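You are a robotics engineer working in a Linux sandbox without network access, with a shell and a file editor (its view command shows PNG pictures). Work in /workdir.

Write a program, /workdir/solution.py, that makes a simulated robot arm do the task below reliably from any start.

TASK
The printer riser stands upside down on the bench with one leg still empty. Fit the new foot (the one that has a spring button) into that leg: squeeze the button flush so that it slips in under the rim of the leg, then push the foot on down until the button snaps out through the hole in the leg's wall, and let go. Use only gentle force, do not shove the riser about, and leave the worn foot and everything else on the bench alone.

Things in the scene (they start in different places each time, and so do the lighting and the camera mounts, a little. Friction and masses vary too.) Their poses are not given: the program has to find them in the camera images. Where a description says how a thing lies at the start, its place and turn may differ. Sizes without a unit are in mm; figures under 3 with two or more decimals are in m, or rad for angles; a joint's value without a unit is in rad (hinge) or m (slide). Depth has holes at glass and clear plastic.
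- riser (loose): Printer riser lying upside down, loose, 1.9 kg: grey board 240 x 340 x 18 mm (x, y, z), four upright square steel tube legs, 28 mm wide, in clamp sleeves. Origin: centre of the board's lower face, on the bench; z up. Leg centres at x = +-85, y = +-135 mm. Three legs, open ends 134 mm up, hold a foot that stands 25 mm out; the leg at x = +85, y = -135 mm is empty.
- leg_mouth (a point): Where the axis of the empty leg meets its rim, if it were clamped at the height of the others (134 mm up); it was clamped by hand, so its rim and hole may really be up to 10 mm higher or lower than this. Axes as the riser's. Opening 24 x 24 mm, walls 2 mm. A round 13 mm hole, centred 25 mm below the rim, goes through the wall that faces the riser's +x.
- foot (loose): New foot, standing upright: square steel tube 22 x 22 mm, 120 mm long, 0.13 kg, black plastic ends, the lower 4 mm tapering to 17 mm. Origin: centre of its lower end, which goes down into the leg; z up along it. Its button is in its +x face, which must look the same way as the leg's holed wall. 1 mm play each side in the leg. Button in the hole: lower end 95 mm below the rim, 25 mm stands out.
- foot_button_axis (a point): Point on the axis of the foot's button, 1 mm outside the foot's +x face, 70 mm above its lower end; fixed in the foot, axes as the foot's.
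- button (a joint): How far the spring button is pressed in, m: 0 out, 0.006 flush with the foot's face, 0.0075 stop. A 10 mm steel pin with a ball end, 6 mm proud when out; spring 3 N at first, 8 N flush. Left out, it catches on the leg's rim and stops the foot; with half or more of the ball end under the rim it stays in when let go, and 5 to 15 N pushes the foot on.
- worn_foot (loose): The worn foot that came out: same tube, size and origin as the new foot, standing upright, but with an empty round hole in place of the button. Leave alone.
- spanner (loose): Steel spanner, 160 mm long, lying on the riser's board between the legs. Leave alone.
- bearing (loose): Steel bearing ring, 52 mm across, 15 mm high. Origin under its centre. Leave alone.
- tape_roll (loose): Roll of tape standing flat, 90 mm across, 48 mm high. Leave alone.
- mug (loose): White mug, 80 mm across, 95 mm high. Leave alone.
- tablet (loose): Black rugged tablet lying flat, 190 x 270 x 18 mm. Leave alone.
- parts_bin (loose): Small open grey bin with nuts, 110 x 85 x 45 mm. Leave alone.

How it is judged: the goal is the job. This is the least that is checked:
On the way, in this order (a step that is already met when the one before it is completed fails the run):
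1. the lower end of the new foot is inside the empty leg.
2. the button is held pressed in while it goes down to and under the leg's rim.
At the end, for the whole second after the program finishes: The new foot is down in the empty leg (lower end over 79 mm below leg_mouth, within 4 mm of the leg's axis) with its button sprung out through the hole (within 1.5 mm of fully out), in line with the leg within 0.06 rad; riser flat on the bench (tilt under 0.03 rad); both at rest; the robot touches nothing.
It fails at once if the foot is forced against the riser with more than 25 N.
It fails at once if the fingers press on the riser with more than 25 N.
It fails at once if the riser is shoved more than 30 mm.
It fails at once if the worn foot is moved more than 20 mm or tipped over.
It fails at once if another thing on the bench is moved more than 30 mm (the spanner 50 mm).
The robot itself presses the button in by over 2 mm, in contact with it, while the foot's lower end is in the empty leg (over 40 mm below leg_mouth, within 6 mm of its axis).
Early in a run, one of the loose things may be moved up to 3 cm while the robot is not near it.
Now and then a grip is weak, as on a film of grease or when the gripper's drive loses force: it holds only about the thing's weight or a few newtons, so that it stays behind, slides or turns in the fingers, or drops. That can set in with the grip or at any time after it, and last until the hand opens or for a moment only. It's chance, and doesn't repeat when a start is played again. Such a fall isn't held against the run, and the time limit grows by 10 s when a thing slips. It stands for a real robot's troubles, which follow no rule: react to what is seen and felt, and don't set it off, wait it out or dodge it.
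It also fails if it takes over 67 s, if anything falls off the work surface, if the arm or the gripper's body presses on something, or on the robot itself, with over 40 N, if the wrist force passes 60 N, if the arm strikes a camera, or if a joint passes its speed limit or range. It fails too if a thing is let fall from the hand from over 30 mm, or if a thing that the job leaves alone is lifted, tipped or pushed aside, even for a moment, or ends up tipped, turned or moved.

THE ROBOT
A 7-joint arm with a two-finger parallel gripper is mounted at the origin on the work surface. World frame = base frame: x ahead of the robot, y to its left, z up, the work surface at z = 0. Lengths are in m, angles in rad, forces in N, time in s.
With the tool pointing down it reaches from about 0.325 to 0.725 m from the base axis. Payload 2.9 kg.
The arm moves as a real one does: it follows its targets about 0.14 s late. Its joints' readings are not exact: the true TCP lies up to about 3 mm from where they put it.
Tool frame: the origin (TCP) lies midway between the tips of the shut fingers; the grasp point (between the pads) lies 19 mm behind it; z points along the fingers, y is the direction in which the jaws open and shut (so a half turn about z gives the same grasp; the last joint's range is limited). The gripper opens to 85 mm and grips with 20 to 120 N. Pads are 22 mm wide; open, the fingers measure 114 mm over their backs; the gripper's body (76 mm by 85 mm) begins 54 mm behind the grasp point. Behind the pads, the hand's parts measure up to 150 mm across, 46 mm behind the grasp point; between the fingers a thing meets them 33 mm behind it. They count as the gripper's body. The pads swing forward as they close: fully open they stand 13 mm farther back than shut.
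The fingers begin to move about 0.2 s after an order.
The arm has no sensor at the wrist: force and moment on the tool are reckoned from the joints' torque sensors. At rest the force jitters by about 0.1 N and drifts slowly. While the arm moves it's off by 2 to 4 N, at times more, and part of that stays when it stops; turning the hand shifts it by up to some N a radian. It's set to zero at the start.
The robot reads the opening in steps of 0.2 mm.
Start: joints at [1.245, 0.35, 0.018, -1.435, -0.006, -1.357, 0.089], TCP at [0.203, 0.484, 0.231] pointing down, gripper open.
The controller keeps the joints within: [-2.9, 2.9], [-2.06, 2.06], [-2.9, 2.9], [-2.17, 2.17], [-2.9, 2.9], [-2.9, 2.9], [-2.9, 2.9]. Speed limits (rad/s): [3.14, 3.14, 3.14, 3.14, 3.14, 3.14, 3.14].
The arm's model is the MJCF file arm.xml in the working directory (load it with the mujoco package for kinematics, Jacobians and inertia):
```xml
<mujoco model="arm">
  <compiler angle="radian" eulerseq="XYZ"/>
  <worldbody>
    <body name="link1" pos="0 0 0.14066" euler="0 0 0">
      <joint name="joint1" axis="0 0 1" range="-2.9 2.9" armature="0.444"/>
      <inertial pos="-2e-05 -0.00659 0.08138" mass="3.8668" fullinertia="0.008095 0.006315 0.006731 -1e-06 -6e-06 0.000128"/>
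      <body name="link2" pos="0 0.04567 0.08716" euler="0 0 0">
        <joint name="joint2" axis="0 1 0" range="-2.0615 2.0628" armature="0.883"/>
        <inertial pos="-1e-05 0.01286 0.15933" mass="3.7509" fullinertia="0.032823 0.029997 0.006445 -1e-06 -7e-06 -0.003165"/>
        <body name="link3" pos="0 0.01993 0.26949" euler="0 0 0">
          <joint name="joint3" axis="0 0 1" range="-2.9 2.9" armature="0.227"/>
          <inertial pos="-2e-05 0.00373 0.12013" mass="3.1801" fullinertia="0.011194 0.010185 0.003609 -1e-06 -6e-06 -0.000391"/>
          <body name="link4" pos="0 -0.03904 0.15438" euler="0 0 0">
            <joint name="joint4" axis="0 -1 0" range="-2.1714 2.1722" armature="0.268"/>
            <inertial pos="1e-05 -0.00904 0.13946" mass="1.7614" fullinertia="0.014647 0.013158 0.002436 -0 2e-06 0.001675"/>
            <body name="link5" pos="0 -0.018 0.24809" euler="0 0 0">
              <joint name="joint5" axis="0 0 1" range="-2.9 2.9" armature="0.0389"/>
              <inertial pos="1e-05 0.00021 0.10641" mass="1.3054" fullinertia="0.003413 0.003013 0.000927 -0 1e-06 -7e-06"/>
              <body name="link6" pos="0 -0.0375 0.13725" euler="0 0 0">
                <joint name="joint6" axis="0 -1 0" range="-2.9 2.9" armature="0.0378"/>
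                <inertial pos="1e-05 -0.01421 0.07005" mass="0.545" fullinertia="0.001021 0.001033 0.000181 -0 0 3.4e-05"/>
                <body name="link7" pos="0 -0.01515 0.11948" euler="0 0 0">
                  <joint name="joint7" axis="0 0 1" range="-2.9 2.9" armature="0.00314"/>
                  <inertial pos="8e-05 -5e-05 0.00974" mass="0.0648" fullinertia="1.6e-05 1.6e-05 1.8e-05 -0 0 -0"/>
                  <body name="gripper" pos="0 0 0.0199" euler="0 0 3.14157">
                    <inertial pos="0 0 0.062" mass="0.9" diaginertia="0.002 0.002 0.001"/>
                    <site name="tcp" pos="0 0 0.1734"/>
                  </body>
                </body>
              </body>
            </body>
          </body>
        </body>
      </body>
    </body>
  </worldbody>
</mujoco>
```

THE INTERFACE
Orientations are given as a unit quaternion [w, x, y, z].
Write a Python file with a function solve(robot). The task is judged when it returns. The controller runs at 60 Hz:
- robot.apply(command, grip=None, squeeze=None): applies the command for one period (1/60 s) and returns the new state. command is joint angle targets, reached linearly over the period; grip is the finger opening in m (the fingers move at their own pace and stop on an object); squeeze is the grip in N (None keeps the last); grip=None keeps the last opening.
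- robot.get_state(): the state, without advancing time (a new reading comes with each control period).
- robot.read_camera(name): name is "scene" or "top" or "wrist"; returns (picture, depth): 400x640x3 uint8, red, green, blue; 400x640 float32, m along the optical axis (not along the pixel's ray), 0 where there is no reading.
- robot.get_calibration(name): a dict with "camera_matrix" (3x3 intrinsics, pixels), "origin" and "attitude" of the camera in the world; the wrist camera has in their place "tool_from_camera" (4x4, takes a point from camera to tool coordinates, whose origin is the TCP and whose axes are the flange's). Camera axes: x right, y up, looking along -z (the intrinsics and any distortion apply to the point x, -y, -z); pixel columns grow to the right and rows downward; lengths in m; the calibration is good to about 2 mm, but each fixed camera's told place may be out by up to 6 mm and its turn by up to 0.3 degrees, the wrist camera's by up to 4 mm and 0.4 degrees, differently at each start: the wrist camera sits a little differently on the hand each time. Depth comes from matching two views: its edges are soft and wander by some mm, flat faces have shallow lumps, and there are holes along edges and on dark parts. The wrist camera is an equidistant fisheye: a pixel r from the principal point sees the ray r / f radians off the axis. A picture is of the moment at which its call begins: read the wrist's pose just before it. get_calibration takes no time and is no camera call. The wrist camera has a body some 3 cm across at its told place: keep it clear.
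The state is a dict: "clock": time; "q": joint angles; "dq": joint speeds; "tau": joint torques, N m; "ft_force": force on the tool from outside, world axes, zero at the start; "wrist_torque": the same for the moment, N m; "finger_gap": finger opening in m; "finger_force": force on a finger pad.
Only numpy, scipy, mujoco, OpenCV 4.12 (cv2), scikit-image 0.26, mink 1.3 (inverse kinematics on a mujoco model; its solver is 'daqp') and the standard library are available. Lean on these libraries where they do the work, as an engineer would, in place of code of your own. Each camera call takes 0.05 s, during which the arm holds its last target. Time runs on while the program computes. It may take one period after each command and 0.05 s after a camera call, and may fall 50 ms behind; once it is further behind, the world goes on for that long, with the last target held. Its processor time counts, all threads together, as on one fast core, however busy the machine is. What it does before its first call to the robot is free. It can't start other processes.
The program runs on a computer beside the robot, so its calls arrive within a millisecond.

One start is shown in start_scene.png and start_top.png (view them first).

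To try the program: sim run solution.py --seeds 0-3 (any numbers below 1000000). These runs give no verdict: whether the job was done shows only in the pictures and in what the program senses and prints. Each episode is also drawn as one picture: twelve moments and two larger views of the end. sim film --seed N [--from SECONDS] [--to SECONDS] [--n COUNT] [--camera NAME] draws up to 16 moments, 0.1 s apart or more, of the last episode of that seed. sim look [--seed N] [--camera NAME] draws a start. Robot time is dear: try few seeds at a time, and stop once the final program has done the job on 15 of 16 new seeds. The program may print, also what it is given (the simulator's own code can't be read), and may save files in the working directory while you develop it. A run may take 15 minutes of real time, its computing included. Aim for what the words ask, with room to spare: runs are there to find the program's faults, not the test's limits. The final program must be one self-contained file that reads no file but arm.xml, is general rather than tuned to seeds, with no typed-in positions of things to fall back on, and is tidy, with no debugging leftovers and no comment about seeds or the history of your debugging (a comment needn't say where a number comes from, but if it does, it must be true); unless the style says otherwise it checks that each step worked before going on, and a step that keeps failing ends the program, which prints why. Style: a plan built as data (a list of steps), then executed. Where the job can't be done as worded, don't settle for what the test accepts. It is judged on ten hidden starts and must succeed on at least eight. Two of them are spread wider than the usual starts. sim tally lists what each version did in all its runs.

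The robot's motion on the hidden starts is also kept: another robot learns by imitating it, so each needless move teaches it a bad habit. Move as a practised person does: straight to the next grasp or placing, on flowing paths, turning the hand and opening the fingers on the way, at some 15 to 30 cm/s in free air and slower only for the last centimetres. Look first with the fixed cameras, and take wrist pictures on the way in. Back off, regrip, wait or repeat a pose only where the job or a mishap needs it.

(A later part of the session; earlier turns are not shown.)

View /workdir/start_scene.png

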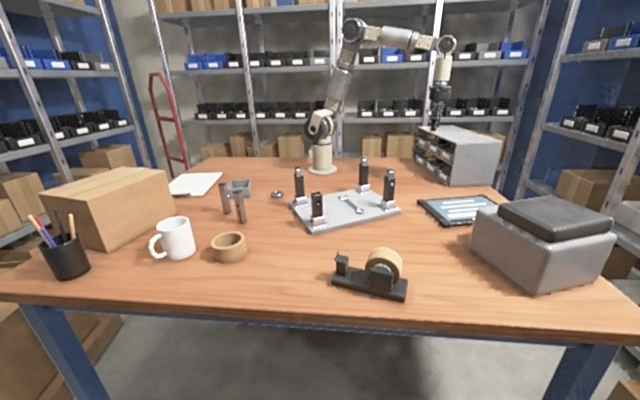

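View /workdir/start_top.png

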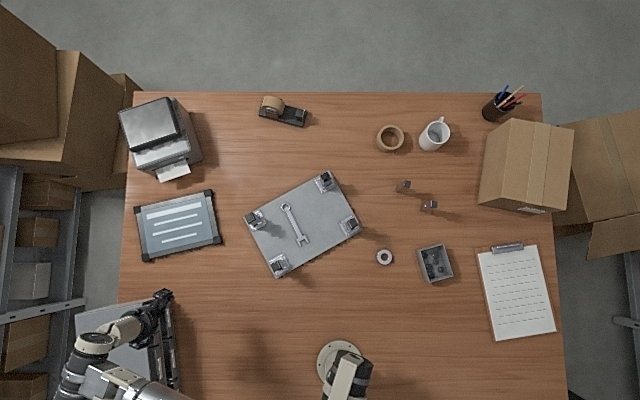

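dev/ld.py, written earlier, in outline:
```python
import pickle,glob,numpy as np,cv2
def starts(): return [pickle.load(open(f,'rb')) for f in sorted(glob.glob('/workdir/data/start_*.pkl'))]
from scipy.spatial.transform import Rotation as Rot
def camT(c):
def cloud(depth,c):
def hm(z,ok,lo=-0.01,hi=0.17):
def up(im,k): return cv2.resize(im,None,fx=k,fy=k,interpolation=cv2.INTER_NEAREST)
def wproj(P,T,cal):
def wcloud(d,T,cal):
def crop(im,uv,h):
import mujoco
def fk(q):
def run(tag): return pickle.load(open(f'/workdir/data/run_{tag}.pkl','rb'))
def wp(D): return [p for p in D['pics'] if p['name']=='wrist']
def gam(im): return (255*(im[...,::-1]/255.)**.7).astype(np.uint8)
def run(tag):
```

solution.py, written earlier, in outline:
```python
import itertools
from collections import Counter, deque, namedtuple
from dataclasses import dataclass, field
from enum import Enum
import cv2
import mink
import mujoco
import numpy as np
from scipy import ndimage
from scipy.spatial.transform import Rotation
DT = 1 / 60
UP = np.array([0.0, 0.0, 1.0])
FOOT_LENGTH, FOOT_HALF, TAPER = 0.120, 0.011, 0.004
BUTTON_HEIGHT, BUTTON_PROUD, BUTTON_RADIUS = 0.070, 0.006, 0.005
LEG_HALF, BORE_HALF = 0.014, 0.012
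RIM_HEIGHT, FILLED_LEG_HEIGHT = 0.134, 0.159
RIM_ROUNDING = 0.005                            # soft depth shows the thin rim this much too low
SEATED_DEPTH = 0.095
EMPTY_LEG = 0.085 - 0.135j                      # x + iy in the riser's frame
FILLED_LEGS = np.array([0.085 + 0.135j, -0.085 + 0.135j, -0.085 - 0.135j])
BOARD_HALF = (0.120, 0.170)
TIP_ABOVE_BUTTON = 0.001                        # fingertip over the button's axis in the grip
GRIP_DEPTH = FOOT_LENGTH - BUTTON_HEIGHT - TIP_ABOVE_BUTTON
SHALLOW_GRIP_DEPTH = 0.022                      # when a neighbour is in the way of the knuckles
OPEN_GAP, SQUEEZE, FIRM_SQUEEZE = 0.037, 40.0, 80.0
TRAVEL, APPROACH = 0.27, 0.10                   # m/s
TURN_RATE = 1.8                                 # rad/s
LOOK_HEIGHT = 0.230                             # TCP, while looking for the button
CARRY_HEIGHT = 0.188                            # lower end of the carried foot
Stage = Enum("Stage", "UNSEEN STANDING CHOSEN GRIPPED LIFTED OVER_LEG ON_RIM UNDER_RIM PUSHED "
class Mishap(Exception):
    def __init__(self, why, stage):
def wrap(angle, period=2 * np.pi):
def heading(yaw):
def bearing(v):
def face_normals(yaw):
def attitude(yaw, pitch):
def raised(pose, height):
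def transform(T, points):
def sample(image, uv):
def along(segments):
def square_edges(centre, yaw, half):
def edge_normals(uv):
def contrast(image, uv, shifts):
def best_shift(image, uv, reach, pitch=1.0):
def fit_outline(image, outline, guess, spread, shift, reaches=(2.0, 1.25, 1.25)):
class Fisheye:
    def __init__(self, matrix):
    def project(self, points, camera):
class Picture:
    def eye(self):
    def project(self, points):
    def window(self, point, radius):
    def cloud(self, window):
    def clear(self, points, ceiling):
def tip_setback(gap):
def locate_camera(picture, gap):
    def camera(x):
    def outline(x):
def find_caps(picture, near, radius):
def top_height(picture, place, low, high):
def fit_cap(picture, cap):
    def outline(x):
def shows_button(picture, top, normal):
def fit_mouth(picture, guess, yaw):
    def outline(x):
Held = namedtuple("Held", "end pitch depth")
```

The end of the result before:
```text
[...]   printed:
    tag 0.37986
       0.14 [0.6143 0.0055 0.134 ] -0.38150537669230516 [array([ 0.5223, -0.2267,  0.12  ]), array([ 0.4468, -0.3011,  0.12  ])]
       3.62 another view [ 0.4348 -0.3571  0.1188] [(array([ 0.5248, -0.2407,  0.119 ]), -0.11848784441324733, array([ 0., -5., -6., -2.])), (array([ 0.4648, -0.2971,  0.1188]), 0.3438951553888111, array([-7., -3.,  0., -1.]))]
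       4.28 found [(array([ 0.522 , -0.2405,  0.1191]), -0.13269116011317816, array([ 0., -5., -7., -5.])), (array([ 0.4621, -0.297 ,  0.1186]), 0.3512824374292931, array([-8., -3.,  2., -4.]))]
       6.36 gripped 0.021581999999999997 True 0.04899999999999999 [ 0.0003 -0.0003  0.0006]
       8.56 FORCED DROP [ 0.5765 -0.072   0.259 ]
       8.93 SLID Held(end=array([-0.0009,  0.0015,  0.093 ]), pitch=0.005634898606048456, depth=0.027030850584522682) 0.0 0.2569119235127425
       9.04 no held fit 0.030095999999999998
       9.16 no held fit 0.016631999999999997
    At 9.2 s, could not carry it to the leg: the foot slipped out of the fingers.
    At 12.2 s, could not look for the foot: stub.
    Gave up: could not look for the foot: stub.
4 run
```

```bash
cd /workdir/dev; python -c "
import sys; sys.path.insert(0,'..')
from ld import *
import solution as S
rows=[]
for t in ('0.35719','0.38430','0.36694','0.37986'):
    D=run(t); P=D['pics']; L=S.Fisheye(D['cal']['camera_matrix']); p=P[-1]; W=S.Picture(p['rgb'],p['d'],L,fk(p['st']['q'])@D['mount']).cloud(np.s_[:,:])
    rows.append(np.hstack([gam(P[-2]['rgb']),gam(p['rgb']),hm(np.nan_to_num(W[...,2]),p['d']>0,-.005,.06)]))
cv2.imwrite('../pics/a.png',np.vstack(rows))"
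```

View /workdir/pics/a.png

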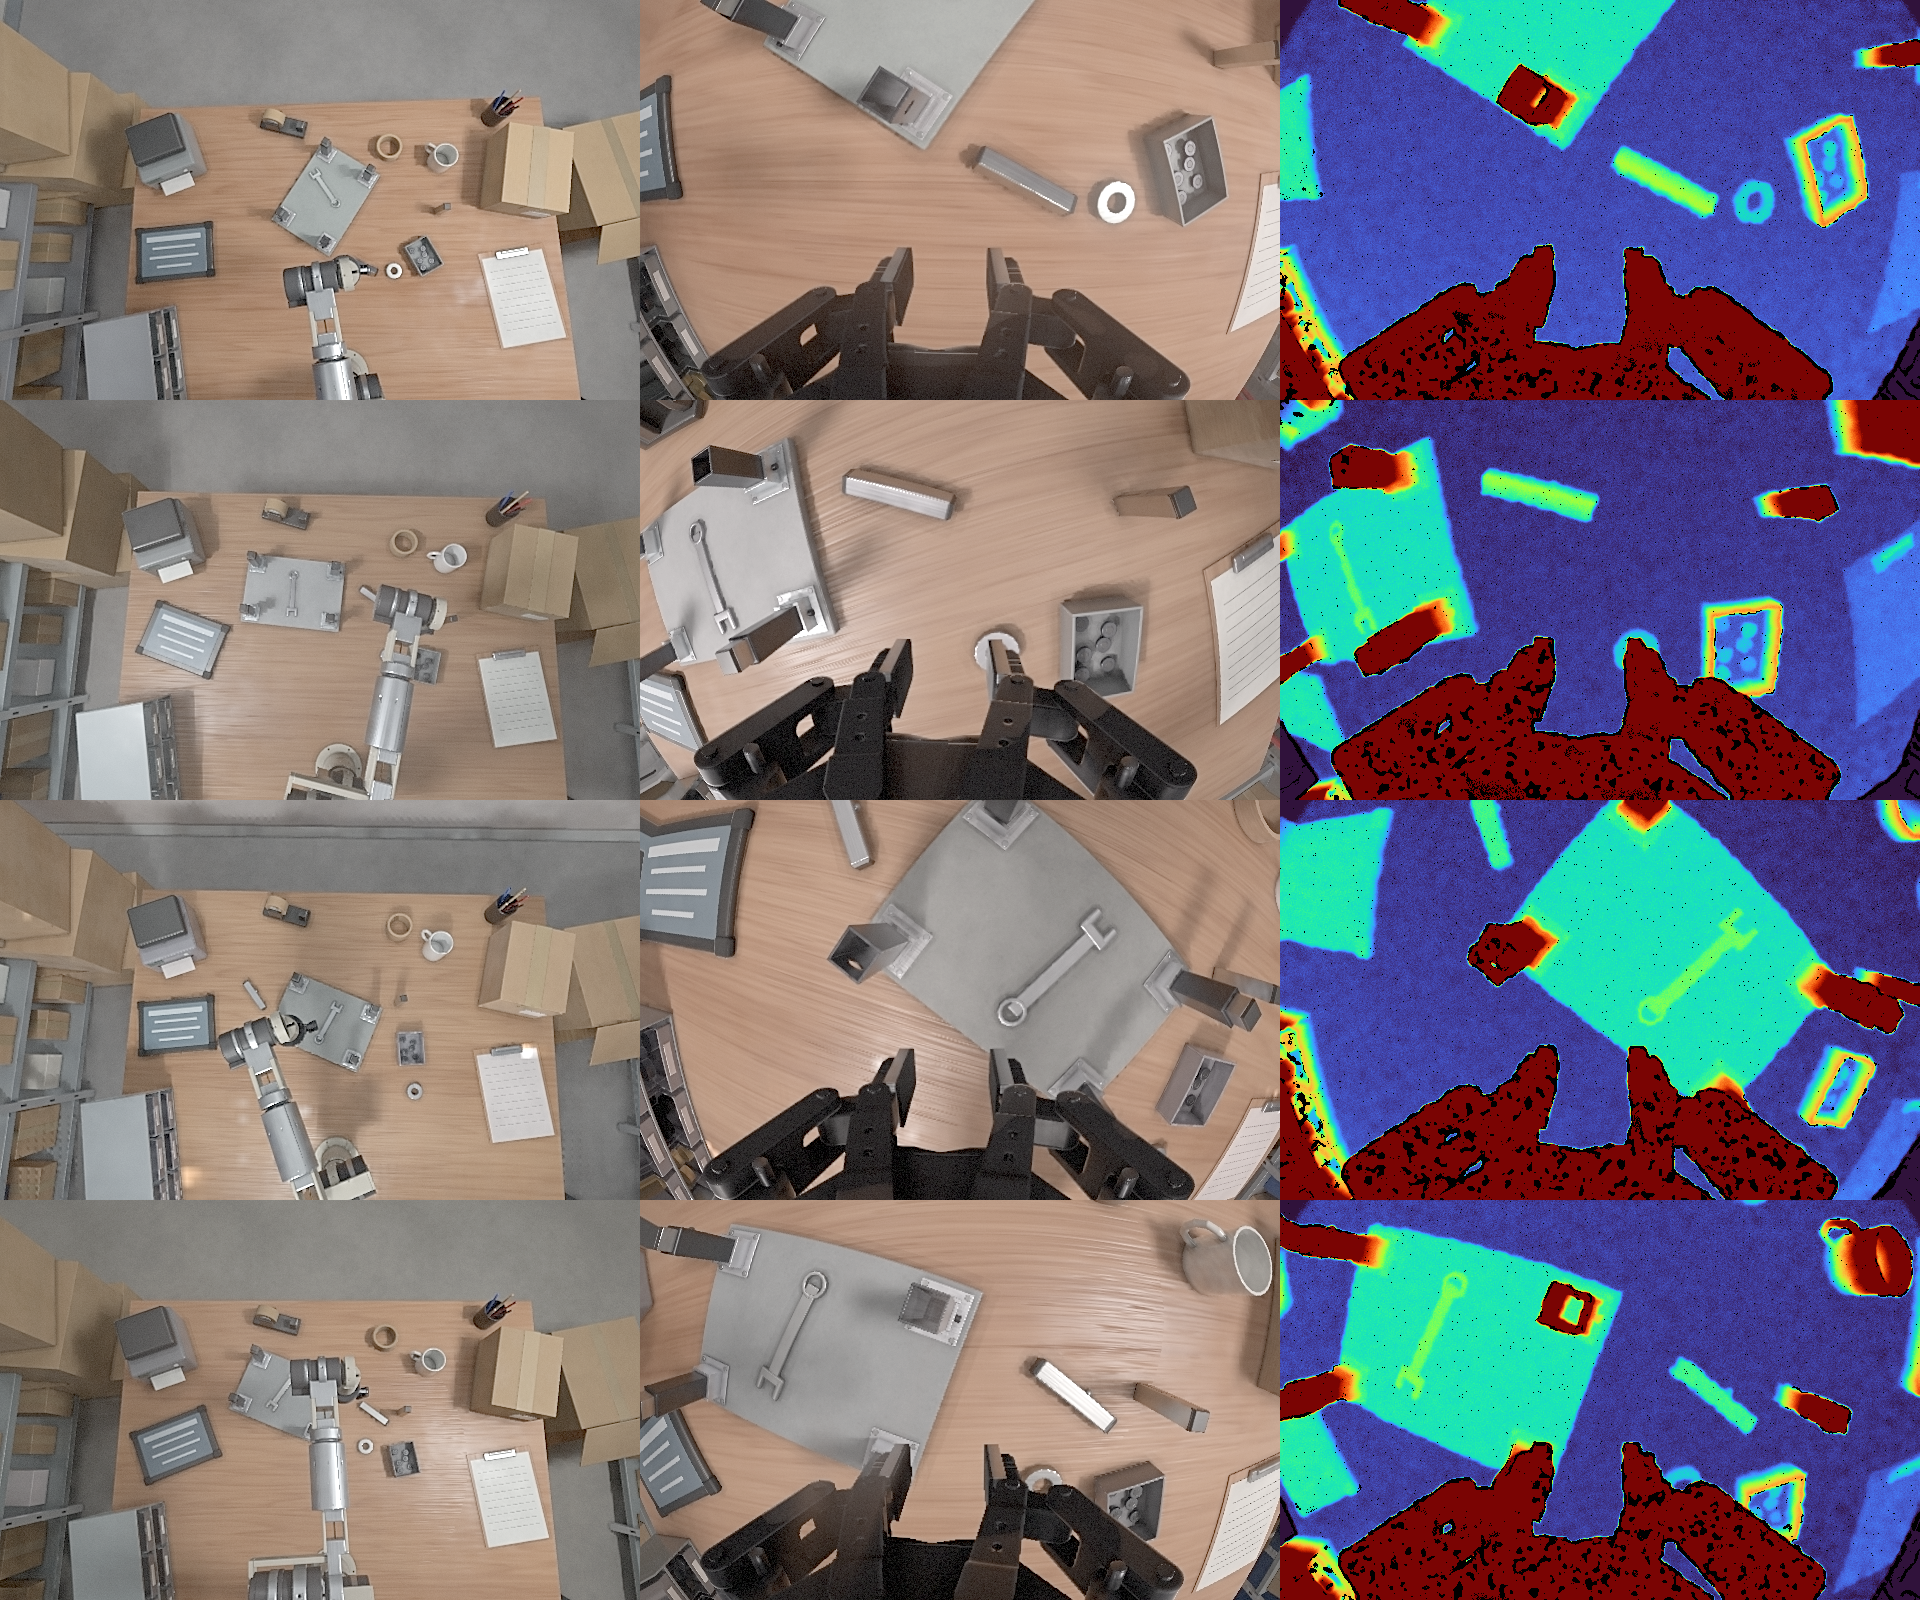

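```bash
cd /workdir/dev; python -c "
import sys; sys.path.insert(0,'..')
from ld import *
import solution as S
rows=[]
for t,c in (('0.35719',(385,180)),('0.38430',(260,95)),('0.37986',(432,192))):
    D=run(t); P=D['pics']; L=S.Fisheye(D['cal']['camera_matrix']); p=P[-1]; W=S.Picture(p['rgb'],p['d'],L,fk(p['st']['q'])@D['mount']).cloud(np.s_[:,:])
    a=np.s_[c[1]-45:c[1]+45,c[0]-68:c[0]+68]
    rows.append(np.hstack([cv2.resize(gam(p['rgb'])[a],None,fx=7,fy=7,interpolation=cv2.INTER_CUBIC),up(hm(np.nan_to_num(W[...,2]),p['d']>0,-.005,.035)[a],7)]))
cv2.imwrite('../pics/a.png',np.vstack(rows))"
```

View /workdir/pics/a.png

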